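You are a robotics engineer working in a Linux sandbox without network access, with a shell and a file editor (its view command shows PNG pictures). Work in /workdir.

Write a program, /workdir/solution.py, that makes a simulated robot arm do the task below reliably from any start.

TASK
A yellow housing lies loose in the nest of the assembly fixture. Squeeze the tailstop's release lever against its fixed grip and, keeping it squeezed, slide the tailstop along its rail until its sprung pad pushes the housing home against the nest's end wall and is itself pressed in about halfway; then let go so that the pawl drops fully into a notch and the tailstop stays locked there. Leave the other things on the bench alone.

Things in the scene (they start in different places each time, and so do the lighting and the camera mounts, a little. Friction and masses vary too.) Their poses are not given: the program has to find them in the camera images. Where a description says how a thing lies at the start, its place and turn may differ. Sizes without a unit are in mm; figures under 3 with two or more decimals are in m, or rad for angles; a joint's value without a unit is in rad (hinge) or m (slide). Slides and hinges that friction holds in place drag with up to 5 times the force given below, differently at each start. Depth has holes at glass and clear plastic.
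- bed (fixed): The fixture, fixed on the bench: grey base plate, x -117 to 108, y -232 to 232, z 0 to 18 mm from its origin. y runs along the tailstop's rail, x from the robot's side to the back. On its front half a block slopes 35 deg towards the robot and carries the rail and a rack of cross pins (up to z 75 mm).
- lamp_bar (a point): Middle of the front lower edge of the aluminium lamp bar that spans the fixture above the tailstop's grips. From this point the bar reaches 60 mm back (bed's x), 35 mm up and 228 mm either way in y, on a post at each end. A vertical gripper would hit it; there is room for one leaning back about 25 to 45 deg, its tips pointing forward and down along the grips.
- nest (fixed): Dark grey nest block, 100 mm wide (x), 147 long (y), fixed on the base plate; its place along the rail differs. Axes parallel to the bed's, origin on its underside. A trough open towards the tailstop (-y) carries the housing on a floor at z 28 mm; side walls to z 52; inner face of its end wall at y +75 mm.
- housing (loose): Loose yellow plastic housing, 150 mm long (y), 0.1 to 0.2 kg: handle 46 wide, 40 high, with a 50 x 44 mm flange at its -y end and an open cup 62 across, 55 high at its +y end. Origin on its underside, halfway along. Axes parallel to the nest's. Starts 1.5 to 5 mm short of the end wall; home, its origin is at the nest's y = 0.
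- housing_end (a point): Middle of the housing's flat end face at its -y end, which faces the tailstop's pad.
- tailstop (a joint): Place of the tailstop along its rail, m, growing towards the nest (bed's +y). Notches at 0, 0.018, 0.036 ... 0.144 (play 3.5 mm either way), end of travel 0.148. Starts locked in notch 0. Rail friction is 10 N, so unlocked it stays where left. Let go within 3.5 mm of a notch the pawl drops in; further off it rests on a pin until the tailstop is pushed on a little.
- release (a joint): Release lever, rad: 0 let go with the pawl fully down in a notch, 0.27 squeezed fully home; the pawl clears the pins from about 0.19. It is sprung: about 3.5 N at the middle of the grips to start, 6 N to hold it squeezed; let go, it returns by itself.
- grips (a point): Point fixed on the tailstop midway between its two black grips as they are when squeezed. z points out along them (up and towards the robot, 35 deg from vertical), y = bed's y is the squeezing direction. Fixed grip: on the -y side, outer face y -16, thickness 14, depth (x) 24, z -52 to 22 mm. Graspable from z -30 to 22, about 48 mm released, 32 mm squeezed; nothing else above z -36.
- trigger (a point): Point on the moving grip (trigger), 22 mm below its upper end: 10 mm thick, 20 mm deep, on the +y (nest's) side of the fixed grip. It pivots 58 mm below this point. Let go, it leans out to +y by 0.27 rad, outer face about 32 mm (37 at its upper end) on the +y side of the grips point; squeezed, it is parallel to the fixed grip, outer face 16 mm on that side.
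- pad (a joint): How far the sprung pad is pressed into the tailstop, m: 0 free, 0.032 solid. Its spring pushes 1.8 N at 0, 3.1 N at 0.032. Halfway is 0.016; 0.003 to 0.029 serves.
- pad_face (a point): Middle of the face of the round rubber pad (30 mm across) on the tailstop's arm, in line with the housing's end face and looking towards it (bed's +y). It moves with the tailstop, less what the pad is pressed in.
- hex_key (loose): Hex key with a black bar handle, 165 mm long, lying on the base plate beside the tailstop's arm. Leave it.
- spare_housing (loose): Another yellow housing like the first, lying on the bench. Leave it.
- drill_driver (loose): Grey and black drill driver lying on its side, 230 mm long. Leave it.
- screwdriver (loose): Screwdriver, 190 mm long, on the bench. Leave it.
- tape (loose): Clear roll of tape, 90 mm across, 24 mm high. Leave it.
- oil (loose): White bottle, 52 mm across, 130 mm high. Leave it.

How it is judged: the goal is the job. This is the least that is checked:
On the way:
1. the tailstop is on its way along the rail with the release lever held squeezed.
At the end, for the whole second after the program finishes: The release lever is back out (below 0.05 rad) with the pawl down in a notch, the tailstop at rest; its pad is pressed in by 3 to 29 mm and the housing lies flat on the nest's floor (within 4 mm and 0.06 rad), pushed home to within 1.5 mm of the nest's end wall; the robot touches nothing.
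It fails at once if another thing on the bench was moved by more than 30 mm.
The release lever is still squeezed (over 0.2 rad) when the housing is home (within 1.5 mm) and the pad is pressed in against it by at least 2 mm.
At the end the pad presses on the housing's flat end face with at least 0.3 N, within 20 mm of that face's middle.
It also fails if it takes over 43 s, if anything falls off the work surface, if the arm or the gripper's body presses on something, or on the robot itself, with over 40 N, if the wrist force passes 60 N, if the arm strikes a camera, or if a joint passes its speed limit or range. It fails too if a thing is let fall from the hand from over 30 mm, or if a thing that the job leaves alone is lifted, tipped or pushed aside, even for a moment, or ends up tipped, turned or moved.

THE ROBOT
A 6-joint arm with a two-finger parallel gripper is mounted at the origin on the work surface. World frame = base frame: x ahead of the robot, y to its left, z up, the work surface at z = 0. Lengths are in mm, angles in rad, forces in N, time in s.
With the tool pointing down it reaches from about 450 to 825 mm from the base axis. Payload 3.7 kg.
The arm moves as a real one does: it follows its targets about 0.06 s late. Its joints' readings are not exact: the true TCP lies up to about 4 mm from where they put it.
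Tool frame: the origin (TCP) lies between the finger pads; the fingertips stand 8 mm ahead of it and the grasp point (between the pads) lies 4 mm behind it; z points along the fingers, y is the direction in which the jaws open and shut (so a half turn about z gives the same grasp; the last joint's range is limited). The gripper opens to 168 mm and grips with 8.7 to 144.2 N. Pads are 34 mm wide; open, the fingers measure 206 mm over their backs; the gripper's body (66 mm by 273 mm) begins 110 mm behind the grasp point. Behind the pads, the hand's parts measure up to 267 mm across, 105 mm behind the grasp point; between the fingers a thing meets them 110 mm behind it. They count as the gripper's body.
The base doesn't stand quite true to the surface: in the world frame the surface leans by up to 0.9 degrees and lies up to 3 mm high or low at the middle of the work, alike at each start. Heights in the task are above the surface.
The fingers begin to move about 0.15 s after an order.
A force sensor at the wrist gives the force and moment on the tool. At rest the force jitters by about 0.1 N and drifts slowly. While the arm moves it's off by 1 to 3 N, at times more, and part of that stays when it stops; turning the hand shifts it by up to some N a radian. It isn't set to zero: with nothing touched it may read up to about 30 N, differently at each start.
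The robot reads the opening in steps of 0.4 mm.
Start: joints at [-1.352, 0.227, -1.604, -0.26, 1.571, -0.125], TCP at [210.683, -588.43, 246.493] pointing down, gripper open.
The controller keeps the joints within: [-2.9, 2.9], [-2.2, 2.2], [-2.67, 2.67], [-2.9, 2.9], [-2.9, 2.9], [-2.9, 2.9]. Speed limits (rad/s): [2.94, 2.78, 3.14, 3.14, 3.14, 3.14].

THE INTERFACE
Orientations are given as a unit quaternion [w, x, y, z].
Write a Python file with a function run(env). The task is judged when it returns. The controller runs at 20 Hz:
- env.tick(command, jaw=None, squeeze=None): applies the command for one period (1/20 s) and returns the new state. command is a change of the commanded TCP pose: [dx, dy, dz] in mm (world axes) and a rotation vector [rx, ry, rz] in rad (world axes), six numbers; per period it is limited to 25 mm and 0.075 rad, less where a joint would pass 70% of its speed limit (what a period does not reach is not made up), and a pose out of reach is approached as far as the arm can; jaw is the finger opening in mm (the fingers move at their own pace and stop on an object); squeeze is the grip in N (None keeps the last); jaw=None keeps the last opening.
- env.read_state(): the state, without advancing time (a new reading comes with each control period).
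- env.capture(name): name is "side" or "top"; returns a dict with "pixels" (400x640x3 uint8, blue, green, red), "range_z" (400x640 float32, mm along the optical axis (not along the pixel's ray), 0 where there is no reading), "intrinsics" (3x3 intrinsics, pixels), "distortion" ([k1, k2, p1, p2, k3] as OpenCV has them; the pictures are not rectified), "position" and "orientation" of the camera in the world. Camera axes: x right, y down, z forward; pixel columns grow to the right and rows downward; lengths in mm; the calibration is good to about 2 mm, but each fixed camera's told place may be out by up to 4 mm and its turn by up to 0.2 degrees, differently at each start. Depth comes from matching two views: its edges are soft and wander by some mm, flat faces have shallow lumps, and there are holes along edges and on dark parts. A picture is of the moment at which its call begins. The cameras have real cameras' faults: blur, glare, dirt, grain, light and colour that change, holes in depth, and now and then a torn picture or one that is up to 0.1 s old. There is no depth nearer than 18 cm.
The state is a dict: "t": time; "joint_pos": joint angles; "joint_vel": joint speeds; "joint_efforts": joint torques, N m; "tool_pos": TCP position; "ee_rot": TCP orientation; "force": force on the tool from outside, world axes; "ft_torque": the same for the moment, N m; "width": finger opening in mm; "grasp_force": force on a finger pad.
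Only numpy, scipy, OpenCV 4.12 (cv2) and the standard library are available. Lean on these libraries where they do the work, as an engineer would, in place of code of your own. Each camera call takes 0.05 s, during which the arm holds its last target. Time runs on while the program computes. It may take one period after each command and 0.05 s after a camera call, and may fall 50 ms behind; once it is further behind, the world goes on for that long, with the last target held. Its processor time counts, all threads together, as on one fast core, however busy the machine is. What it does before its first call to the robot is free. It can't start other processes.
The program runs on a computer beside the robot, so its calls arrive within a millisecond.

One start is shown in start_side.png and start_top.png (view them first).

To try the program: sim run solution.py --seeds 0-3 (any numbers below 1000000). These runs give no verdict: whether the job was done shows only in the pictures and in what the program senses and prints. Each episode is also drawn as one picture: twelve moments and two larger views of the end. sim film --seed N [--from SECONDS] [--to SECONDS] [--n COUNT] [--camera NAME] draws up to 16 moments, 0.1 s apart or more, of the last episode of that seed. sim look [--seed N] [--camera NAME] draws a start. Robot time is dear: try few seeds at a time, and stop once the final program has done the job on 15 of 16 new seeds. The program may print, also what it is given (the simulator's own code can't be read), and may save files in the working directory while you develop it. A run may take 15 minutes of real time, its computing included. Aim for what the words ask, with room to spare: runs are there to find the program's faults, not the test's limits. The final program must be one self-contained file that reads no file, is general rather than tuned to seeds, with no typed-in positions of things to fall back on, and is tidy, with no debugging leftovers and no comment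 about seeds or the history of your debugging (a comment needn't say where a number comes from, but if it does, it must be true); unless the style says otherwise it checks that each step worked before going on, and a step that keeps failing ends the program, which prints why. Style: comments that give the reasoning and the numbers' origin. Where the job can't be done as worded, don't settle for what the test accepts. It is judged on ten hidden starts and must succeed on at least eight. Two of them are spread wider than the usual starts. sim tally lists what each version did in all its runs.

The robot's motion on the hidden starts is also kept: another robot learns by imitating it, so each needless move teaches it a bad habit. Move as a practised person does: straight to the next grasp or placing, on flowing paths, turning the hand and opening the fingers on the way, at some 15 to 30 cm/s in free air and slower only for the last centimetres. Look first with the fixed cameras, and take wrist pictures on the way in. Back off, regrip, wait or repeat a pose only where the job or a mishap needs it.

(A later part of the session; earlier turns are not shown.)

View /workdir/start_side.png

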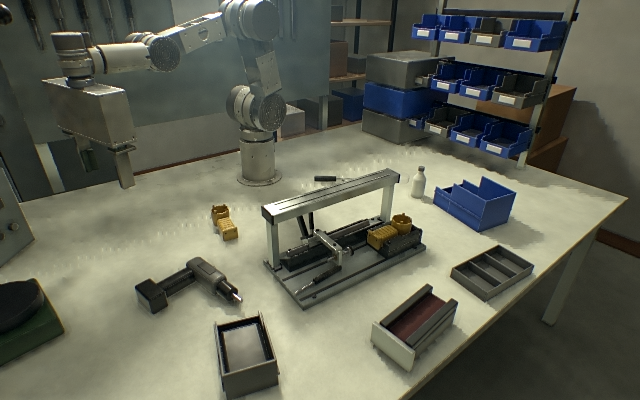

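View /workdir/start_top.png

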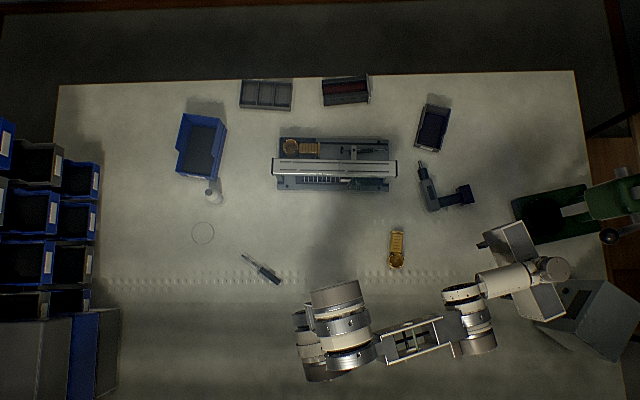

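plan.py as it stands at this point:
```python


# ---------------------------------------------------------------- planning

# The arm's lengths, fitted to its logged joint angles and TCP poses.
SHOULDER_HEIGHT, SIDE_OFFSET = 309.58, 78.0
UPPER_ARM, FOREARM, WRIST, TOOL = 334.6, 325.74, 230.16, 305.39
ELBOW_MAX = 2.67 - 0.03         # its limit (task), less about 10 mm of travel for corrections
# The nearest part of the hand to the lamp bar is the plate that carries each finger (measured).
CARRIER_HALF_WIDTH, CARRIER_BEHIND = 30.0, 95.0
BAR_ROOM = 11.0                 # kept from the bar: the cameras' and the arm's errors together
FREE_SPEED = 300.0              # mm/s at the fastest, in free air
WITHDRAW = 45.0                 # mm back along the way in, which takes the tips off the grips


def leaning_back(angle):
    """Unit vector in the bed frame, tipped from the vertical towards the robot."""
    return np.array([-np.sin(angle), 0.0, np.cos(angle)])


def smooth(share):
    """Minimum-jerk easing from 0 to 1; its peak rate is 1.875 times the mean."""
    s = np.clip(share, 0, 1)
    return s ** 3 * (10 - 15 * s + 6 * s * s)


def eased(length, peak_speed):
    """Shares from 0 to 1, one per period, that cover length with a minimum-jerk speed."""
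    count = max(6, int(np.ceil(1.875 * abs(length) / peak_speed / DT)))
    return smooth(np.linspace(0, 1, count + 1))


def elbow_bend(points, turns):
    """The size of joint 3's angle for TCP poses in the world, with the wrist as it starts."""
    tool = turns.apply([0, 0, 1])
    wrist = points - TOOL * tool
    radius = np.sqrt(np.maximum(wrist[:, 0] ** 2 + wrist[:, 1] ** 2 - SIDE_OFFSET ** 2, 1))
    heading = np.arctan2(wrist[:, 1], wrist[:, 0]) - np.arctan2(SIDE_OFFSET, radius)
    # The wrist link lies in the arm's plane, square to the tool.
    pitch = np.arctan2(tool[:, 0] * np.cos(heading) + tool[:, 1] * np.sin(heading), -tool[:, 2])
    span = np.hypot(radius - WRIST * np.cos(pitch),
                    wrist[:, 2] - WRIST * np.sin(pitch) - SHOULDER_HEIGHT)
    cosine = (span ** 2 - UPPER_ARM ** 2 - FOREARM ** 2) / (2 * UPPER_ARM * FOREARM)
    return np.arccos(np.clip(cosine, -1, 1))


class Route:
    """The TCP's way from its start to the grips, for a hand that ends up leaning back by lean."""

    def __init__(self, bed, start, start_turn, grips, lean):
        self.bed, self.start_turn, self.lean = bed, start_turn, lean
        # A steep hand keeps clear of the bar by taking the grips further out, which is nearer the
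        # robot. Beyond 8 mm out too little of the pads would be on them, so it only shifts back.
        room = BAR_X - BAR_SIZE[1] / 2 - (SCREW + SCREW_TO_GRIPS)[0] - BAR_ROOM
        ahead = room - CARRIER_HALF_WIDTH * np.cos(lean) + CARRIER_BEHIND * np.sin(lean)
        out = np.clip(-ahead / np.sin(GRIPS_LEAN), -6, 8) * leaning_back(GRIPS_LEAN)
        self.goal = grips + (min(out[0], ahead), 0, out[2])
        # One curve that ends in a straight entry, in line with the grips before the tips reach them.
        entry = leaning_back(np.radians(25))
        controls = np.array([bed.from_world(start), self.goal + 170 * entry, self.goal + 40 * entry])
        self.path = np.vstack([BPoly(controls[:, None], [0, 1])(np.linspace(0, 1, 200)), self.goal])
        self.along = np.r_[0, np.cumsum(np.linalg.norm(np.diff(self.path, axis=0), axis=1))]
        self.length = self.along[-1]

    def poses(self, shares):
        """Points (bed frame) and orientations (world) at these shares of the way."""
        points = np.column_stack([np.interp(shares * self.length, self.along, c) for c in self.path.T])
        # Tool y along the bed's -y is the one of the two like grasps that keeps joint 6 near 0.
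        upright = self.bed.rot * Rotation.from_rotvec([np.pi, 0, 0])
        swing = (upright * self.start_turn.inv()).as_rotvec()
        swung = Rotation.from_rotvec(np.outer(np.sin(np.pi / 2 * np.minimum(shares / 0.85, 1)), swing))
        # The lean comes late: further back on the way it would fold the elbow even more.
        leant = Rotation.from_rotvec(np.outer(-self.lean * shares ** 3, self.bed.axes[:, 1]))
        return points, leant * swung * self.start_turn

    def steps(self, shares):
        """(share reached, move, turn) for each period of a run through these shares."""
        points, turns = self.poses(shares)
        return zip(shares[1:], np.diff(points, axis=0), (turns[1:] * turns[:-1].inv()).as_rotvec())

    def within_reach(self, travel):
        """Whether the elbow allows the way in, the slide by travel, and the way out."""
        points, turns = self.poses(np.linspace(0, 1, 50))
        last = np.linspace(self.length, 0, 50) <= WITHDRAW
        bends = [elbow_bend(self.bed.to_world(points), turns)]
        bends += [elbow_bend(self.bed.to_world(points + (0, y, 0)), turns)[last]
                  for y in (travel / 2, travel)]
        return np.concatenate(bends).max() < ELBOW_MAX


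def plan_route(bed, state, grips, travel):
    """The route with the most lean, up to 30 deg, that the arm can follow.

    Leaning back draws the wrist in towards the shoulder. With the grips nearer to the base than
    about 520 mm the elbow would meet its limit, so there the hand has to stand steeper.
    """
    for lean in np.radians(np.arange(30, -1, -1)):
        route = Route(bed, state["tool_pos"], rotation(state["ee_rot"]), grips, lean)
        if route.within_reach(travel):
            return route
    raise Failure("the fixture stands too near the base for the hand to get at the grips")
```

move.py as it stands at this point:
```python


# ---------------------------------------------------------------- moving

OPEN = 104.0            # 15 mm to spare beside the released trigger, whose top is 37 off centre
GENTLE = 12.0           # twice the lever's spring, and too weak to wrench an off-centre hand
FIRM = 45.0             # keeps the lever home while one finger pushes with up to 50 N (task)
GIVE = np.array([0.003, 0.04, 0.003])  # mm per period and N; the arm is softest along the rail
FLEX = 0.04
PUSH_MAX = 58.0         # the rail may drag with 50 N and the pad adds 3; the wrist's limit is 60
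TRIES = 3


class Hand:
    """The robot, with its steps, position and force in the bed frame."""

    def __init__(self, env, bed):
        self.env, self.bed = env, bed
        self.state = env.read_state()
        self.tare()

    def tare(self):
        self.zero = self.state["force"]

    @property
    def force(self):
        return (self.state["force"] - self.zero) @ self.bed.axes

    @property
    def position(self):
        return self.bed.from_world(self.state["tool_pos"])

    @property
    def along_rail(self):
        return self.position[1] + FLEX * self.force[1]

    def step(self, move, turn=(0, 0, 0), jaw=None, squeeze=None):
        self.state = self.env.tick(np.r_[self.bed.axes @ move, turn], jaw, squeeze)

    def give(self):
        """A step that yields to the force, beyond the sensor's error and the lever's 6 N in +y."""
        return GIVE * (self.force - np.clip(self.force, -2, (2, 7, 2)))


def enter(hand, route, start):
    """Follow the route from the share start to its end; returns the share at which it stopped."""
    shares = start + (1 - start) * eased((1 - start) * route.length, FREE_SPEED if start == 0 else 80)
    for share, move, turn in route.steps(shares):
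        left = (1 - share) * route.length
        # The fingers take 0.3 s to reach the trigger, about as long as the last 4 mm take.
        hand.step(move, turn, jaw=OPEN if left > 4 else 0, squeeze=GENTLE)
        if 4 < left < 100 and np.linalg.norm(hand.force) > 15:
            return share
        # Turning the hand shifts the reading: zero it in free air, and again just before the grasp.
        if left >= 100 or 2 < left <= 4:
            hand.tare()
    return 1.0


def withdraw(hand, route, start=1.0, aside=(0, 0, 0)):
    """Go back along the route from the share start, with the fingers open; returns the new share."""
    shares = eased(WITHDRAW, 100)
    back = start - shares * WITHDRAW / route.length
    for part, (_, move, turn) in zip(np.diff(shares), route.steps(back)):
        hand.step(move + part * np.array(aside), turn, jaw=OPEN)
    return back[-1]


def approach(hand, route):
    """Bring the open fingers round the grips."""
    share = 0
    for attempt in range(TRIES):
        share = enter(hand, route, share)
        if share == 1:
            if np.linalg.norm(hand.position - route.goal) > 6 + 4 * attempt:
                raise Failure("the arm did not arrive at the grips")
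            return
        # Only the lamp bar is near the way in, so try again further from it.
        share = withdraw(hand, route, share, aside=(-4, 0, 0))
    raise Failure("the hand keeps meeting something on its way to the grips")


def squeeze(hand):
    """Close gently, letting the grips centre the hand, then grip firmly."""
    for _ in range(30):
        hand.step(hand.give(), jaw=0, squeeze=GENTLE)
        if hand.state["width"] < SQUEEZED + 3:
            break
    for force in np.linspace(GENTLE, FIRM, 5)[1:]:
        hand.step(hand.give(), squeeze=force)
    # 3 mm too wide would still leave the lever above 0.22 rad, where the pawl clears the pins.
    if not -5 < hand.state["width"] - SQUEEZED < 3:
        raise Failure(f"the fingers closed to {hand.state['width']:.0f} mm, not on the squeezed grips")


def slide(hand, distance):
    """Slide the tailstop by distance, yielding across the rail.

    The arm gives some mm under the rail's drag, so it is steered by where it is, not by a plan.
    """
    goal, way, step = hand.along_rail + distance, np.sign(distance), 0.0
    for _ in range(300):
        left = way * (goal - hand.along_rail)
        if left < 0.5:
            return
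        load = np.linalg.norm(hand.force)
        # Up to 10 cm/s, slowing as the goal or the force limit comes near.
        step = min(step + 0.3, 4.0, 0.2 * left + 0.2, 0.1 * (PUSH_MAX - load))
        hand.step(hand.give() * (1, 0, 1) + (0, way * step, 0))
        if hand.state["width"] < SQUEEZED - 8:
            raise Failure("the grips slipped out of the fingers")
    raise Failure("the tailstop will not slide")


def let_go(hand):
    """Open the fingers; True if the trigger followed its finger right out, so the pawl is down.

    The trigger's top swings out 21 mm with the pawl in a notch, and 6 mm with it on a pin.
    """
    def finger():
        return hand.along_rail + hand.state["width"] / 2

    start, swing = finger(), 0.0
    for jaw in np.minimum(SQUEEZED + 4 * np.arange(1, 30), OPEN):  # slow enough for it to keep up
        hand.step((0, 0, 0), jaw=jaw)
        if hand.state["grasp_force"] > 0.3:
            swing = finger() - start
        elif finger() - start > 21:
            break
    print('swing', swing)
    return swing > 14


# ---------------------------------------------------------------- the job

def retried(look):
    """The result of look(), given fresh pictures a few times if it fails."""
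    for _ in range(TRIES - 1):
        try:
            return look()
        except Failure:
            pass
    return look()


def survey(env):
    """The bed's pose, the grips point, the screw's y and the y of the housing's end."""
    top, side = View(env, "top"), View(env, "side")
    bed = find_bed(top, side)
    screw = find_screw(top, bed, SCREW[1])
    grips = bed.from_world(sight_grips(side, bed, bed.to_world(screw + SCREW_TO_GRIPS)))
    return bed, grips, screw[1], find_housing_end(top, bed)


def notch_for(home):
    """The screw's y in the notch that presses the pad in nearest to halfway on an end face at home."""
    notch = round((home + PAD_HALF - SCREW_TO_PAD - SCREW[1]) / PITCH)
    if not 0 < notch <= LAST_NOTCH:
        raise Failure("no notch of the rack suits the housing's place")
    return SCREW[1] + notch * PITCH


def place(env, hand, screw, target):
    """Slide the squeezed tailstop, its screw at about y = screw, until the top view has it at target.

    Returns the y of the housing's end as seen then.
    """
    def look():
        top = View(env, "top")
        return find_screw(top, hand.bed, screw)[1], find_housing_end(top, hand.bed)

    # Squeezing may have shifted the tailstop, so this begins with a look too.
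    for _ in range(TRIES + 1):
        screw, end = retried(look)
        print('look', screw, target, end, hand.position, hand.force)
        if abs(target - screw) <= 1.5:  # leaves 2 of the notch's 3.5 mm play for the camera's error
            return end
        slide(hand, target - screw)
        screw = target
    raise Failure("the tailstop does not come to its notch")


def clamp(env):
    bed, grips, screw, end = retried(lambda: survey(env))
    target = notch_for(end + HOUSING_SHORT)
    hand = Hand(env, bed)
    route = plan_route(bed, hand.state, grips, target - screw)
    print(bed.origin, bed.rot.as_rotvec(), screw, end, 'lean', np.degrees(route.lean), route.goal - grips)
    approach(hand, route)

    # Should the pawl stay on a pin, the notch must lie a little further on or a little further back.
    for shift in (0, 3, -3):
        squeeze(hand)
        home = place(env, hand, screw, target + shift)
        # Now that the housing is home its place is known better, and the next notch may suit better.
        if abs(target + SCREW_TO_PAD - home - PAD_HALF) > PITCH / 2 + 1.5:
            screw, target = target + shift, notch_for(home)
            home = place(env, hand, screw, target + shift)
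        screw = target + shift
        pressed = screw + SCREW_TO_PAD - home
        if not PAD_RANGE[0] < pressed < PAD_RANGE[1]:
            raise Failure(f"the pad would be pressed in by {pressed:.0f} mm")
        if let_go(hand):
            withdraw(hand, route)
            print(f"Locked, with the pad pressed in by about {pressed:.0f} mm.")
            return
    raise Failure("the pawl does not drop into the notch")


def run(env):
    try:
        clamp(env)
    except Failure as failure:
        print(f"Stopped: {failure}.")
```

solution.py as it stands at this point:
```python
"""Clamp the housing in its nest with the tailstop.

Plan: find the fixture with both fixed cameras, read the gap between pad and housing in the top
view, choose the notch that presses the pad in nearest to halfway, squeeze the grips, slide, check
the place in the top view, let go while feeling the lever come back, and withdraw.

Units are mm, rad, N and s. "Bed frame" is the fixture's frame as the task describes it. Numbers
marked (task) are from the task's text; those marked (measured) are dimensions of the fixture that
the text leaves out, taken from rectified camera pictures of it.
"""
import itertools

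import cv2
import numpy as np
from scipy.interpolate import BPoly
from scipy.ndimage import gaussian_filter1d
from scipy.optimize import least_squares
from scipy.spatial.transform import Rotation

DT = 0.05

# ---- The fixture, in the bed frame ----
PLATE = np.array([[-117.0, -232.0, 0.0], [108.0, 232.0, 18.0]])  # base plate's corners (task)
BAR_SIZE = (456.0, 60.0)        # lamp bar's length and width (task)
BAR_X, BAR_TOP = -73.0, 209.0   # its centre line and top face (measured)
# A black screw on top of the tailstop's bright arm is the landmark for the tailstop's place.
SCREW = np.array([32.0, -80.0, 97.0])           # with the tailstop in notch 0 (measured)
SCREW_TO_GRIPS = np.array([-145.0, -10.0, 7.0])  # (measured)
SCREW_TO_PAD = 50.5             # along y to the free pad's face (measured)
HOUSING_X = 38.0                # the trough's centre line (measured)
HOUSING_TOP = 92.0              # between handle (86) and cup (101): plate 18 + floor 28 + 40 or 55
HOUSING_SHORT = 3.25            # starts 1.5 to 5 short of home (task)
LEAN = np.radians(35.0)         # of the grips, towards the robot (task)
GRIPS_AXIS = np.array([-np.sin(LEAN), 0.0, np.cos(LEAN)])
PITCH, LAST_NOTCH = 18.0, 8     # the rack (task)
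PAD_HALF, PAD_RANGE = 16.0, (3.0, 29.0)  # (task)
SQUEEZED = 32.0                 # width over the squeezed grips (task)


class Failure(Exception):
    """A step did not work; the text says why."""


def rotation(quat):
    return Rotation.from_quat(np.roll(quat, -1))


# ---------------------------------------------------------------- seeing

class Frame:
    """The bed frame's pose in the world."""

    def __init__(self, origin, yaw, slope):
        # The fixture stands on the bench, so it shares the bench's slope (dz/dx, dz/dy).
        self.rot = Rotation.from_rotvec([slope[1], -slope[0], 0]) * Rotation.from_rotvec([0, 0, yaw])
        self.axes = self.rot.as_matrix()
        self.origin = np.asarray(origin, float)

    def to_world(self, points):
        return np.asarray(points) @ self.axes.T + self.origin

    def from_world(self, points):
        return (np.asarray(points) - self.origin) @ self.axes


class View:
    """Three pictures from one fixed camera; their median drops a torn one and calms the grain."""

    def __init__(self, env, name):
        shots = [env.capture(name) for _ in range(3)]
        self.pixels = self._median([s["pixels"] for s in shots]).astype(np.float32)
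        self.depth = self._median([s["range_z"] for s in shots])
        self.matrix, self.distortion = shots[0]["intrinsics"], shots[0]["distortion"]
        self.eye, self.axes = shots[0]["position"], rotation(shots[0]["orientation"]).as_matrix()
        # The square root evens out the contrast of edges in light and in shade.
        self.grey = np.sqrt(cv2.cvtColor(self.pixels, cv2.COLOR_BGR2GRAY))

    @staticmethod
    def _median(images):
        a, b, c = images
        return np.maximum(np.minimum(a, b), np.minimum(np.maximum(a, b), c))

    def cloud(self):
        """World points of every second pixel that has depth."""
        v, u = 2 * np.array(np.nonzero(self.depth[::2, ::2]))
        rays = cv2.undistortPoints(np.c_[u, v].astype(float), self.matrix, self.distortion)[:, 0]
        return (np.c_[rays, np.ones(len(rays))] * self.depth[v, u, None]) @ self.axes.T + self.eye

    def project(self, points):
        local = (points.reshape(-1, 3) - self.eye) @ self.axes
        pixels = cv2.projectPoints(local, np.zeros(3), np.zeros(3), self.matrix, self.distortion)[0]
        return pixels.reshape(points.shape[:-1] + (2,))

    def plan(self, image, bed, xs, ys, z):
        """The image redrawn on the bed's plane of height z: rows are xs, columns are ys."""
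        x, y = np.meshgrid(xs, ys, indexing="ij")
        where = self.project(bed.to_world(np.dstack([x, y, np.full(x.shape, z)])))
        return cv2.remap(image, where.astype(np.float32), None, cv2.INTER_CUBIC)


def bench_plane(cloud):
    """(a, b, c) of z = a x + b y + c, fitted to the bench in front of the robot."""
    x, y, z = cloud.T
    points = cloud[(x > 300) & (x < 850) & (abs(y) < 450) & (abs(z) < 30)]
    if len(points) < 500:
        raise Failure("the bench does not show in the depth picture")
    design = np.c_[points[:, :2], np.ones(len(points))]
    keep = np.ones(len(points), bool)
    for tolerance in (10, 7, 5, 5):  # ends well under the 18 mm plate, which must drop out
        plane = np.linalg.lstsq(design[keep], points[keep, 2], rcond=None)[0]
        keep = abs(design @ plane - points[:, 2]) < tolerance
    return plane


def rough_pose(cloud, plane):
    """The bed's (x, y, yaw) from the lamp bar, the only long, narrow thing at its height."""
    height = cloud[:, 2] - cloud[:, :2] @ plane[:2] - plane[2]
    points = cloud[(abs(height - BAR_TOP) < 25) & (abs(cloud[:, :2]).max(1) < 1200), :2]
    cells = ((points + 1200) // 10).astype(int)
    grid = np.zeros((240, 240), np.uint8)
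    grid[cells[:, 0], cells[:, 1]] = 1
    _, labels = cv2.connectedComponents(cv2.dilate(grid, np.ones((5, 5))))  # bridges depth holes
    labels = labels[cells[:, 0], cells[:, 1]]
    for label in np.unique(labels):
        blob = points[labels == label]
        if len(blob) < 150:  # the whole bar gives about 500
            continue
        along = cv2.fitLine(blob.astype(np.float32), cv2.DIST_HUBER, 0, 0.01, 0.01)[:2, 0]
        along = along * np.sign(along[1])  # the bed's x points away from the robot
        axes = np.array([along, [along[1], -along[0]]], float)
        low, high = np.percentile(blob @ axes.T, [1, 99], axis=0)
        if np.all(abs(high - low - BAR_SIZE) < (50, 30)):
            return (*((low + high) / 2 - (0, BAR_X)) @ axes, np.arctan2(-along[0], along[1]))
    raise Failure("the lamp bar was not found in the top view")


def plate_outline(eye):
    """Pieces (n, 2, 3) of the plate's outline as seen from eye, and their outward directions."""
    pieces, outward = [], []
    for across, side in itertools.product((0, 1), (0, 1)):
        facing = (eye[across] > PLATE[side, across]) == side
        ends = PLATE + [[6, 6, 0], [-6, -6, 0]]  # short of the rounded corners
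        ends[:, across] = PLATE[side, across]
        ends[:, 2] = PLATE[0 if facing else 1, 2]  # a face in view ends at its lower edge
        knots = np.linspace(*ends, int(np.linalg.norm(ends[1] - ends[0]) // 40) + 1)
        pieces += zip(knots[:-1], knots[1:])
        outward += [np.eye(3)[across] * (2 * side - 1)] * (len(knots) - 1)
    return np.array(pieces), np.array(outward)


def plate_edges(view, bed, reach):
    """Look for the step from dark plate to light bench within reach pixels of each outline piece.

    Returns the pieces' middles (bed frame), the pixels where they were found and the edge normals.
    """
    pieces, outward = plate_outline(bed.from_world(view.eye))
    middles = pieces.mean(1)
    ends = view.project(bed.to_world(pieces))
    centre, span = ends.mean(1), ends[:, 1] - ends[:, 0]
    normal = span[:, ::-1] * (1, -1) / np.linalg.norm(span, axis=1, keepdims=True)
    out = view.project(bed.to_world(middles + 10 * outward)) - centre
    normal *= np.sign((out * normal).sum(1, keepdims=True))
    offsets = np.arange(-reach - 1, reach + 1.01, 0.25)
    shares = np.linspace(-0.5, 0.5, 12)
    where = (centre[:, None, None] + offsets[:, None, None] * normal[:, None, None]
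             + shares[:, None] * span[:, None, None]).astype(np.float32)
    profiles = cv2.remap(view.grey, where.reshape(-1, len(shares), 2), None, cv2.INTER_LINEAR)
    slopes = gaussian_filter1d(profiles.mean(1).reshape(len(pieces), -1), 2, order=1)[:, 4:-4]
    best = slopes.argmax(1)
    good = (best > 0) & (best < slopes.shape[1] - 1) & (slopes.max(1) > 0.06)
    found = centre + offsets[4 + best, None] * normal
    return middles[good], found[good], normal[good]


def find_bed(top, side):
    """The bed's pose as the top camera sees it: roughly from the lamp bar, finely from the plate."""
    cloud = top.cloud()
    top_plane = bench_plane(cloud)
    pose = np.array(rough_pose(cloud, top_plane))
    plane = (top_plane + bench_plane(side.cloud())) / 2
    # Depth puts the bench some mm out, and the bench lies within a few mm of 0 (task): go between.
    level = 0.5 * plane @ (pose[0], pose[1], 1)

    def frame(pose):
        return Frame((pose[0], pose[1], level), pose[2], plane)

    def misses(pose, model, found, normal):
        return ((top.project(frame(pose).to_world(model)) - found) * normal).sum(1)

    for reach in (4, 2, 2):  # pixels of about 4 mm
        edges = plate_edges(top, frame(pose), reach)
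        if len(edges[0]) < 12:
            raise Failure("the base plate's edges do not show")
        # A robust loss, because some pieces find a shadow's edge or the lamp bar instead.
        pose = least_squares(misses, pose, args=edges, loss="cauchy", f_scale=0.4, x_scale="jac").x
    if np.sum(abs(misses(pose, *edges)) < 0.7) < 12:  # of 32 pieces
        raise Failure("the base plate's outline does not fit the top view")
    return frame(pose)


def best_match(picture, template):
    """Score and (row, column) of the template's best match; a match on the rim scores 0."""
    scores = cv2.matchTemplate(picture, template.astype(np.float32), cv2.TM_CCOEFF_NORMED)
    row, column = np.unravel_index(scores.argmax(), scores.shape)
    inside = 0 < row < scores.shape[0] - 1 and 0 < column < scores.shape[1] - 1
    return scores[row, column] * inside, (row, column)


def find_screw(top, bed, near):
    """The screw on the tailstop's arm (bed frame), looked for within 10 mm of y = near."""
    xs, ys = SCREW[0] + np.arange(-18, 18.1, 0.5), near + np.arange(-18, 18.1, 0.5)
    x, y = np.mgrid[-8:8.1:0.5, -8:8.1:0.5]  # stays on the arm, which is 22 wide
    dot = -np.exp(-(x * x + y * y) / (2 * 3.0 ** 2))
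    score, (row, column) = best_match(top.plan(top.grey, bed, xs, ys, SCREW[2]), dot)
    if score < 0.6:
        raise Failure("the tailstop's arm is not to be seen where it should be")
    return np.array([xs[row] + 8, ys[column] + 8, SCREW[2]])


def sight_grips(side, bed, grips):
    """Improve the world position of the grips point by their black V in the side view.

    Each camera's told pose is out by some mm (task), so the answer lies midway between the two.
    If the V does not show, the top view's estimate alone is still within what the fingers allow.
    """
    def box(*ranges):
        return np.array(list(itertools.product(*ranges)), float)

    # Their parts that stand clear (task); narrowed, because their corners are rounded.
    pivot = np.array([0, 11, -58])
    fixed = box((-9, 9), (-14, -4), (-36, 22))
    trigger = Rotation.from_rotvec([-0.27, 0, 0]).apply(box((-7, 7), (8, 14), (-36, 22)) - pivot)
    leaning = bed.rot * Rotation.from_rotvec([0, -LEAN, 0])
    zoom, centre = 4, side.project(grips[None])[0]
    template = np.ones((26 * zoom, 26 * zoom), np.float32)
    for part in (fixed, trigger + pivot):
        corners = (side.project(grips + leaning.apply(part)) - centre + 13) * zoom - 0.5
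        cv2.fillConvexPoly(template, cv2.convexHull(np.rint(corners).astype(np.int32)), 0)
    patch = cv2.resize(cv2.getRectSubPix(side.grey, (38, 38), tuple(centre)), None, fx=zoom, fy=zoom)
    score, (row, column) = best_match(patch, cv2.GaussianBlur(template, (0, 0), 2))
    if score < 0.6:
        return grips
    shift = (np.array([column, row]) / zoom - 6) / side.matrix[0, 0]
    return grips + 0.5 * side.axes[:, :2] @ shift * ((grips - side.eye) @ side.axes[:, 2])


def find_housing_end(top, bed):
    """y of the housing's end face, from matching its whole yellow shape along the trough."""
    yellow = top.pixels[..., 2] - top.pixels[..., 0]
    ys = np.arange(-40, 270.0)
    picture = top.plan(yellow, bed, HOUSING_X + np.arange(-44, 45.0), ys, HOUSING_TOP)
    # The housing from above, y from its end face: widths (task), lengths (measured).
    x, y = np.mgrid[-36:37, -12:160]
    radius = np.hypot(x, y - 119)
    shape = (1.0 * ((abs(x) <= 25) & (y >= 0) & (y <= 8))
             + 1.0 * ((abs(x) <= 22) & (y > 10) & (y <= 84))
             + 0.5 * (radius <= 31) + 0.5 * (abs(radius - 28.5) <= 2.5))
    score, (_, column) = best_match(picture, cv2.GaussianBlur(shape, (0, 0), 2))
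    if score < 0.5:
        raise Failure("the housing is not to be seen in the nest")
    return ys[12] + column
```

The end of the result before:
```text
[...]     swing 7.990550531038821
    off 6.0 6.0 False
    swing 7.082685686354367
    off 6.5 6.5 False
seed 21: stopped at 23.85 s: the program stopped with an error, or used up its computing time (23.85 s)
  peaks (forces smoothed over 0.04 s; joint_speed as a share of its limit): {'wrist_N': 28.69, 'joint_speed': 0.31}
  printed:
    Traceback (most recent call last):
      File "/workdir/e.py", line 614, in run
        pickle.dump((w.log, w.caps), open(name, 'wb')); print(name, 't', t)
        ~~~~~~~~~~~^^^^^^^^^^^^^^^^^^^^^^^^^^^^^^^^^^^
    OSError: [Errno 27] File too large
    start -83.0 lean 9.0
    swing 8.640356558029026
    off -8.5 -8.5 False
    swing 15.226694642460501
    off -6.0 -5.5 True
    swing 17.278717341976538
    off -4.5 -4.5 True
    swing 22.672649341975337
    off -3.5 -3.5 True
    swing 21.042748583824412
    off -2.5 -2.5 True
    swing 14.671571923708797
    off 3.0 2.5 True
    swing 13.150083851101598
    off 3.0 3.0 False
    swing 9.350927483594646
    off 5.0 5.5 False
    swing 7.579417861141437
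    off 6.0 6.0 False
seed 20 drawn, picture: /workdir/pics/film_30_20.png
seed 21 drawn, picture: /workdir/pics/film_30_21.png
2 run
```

```bash
cd /workdir; python3 - <<'E'
s=open('see.py').read()
def rep(a,b):
    global s
    assert a in s,a
    s=s.replace(a,b)
rep('''SCREW = np.array([31.5, -81.0, 97.0])           # with the tailstop in notch 0 (measured)
SCREW_TO_GRIPS = np.array([-144.5, -9.5, 6.0])  # (measured)
''','''# Its y is for the middle of notch 0, found by letting go at places either side of a notch. The
# tailstop starts some mm off that middle, so notches are counted from here, not from its start.
SCREW = np.array([31.5, -83.0, 97.0])           # x and z (measured)
SCREW_TO_GRIPS = np.array([-144.5, -9.5, 6.0])  # (measured)
''')
rep("that\nthe text leaves out, taken from rectified camera pictures of it.","the text leaves out, taken from rectified camera pictures.") if False else None
rep('''are dimensions of the fixture that
the text leaves out, taken from rectified camera pictures of it.''','''are dimensions that the text leaves
out, taken from rectified camera pictures of the fixture and the hand.''')
rep("Each camera's told pose","Each camera's told pose")
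open('see.py','w').write(s)

s=open('plan.py').read()
rep('''    def steps(self, shares):''','''    def timing(self, start, speed):
        """Shares, one per period, from start to the end; slower than speed if the turn needs it."""
        def at(speed):
            return start + (1 - start) * eased((1 - start) * self.length, speed)

        # What a period asks beyond 0.075 rad is lost (task), so stay well under that.
        fastest = max(np.linalg.norm(turn) for _, _, turn in self.steps(at(speed)))
        return at(speed * min(1, 0.06 / fastest))

    def steps(self, shares):''')
rep("ELBOW_MAX = 2.67 - 0.03         # its limit (task), less about 10 mm of travel for corrections","ELBOW_MAX = 2.67 - 0.03         # its limit (task), less about 10 mm of reach for corrections")
rep('''        # A steep hand keeps clear of the bar by taking the grips further out, which is nearer the
        # robot. Beyond 8 mm out too little of the pads would be on them, so it only shifts back.''','''        # The TCP goes 6 mm below the grips point, or further out along the grips, which is nearer
        # the robot, if the bar asks for it. Beyond 8 mm out too little of the pads would be on the
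        # grips, so a still steeper hand keeps that height and only shifts back.''')
open('plan.py','w').write(s)

s=open('move.py').read()
rep('''FIRM = 70.0 ''','''FIRM = 45.0 ''') if 'FIRM = 70.0' in s else None
a=s.index('GENTLE ='); b=s.index('PUSH_MAX')
s=s[:a]+'''GENTLE = 12.0           # twice the lever's spring, and too weak to wrench an off-centre hand
FIRM = 45.0             # a push of 50 N takes 25 off the trigger's finger; 6 must be left (task)
# Yielding, in mm per period and N. Force logs show about 80 N/mm across the rail and 5 along it;
# with the arm's lag, gain times stiffness has to stay near 0.25 or the hand starts to ring.
GIVE = np.array([0.003, 0.04, 0.003])
FLEX = 0.04             # mm/N by which the top view lags the arm's own readings in a push
'''+s[b:]
rep('''    def along_rail(self):
''','''    def along_rail(self):
        """The hand's y, allowing for the bending that the joints' readings miss."""
''')
rep('''    shares = start + (1 - start) * eased((1 - start) * route.length, FREE_SPEED if start == 0 else 80)
    for share, move, turn in route.steps(shares):''','''    for share, move, turn in route.steps(route.timing(start, FREE_SPEED if start == 0 else 80)):''')
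rep("# Up to 10 cm/s, slowing as the goal or the force limit comes near.","# Up to 8 cm/s, slowing as the goal or the force limit comes near. It starts gently,\n        # because a quick change of load along the rail also throws the arm across it.")
rep("    for _ in range(300):","    for _ in range(300):  # 15 s, enough for the longest slide against the hardest drag")
rep('''    The trigger's top swings out 21 mm with the pawl in a notch, and 6 mm with it on a pin.
''','''    The trigger's top is 80 mm from its pivot (task): it swings out 21 mm with the pawl down, 17 mm
    at the least that serves (0.05 rad short), and 6 mm with the pawl on top of a pin.
''')
rep('''    for jaw in np.minimum(SQUEEZED + 4 * np.arange(1, 30), OPEN):  # slow enough for it to keep up
''','''    for jaw in np.minimum(SQUEEZED + 4 * np.arange(1, 30), OPEN):  # 2 mm a period for each finger
''')
rep('''    print('swing', swing)
    return swing > 14''','''    print(f"Let go; the trigger swung out {swing:.1f} mm.")
    return swing > 18.5''')
rep("        print('look', screw, target, end, hand.position, hand.force)\n","")
rep('''    print(bed.origin, bed.rot.as_rotvec(), screw, end, 'lean', np.degrees(route.lean), route.goal - grips)
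''','''    print(f"Sliding {target - screw:.0f} mm, the hand leaning back {np.degrees(route.lean):.0f} deg.")
''')
rep('''            print(f"Locked, with the pad pressed in by about {pressed:.0f} mm.")''','''            print(f"Locked; the housing moved {home - end:.0f} mm and the pad is in {pressed:.0f} mm.")''')
open('move.py','w').write(s)
E
cat see.py plan.py move.py > solution.py; cat solution.py wrap.py > dev.py; sim run dev.py --seeds 13-15;  sim run dev.py --seeds 20
```

```text
seed 13: ran (10.3 s)
  peaks (forces smoothed over 0.04 s; joint_speed as a share of its limit): {'wrist_N': 15.99, 'joint_speed': 0.49}
  printed:
    Sliding 106 mm, the hand leaning back 30 deg.
    Let go; the trigger swung out 21.2 mm.
    Locked; the housing moved 2 mm and the pad is in 14 mm.
    logs/r1799221564_25761.pkl t 8.9
seed 14: ran (9.2 s)
  peaks (forces smoothed over 0.04 s; joint_speed as a share of its limit): {'wrist_N': 33.06, 'joint_speed': 0.43}
  printed:
    Sliding 91 mm, the hand leaning back 30 deg.
    Let go; the trigger swung out 21.1 mm.
    Locked; the housing moved 3 mm and the pad is in 18 mm.
    logs/r1799221563_25764.pkl t 7.8
seed 15: ran (10.2 s)
  peaks (forces smoothed over 0.04 s; joint_speed as a share of its limit): {'wrist_N': 18.64, 'joint_speed': 0.29}
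  printed:
    Sliding 70 mm, the hand leaning back 9 deg.
    Let go; the trigger swung out 21.2 mm.
    Locked; the housing moved 3 mm and the pad is in 20 mm.
    logs/r1799221564_25766.pkl t 8.8
seed 13 drawn, picture: /workdir/pics/film_33_13.png
seed 14 drawn, picture: /workdir/pics/film_33_14.png
seed 15 drawn, picture: /workdir/pics/film_33_15.png
3 run
seed 20: ran (8.75 s)
  peaks (forces smoothed over 0.04 s; joint_speed as a share of its limit): {'wrist_N': 35.15, 'joint_speed': 0.53}
  printed:
    Sliding 52 mm, the hand leaning back 30 deg.
    Let go; the trigger swung out 21.3 mm.
    Locked; the housing moved 4 mm and the pad is in 6 mm.
    logs/r1799221584_29217.pkl t 7.35
seed 20 drawn, picture: /workdir/pics/film_34_20.png
1 run
```

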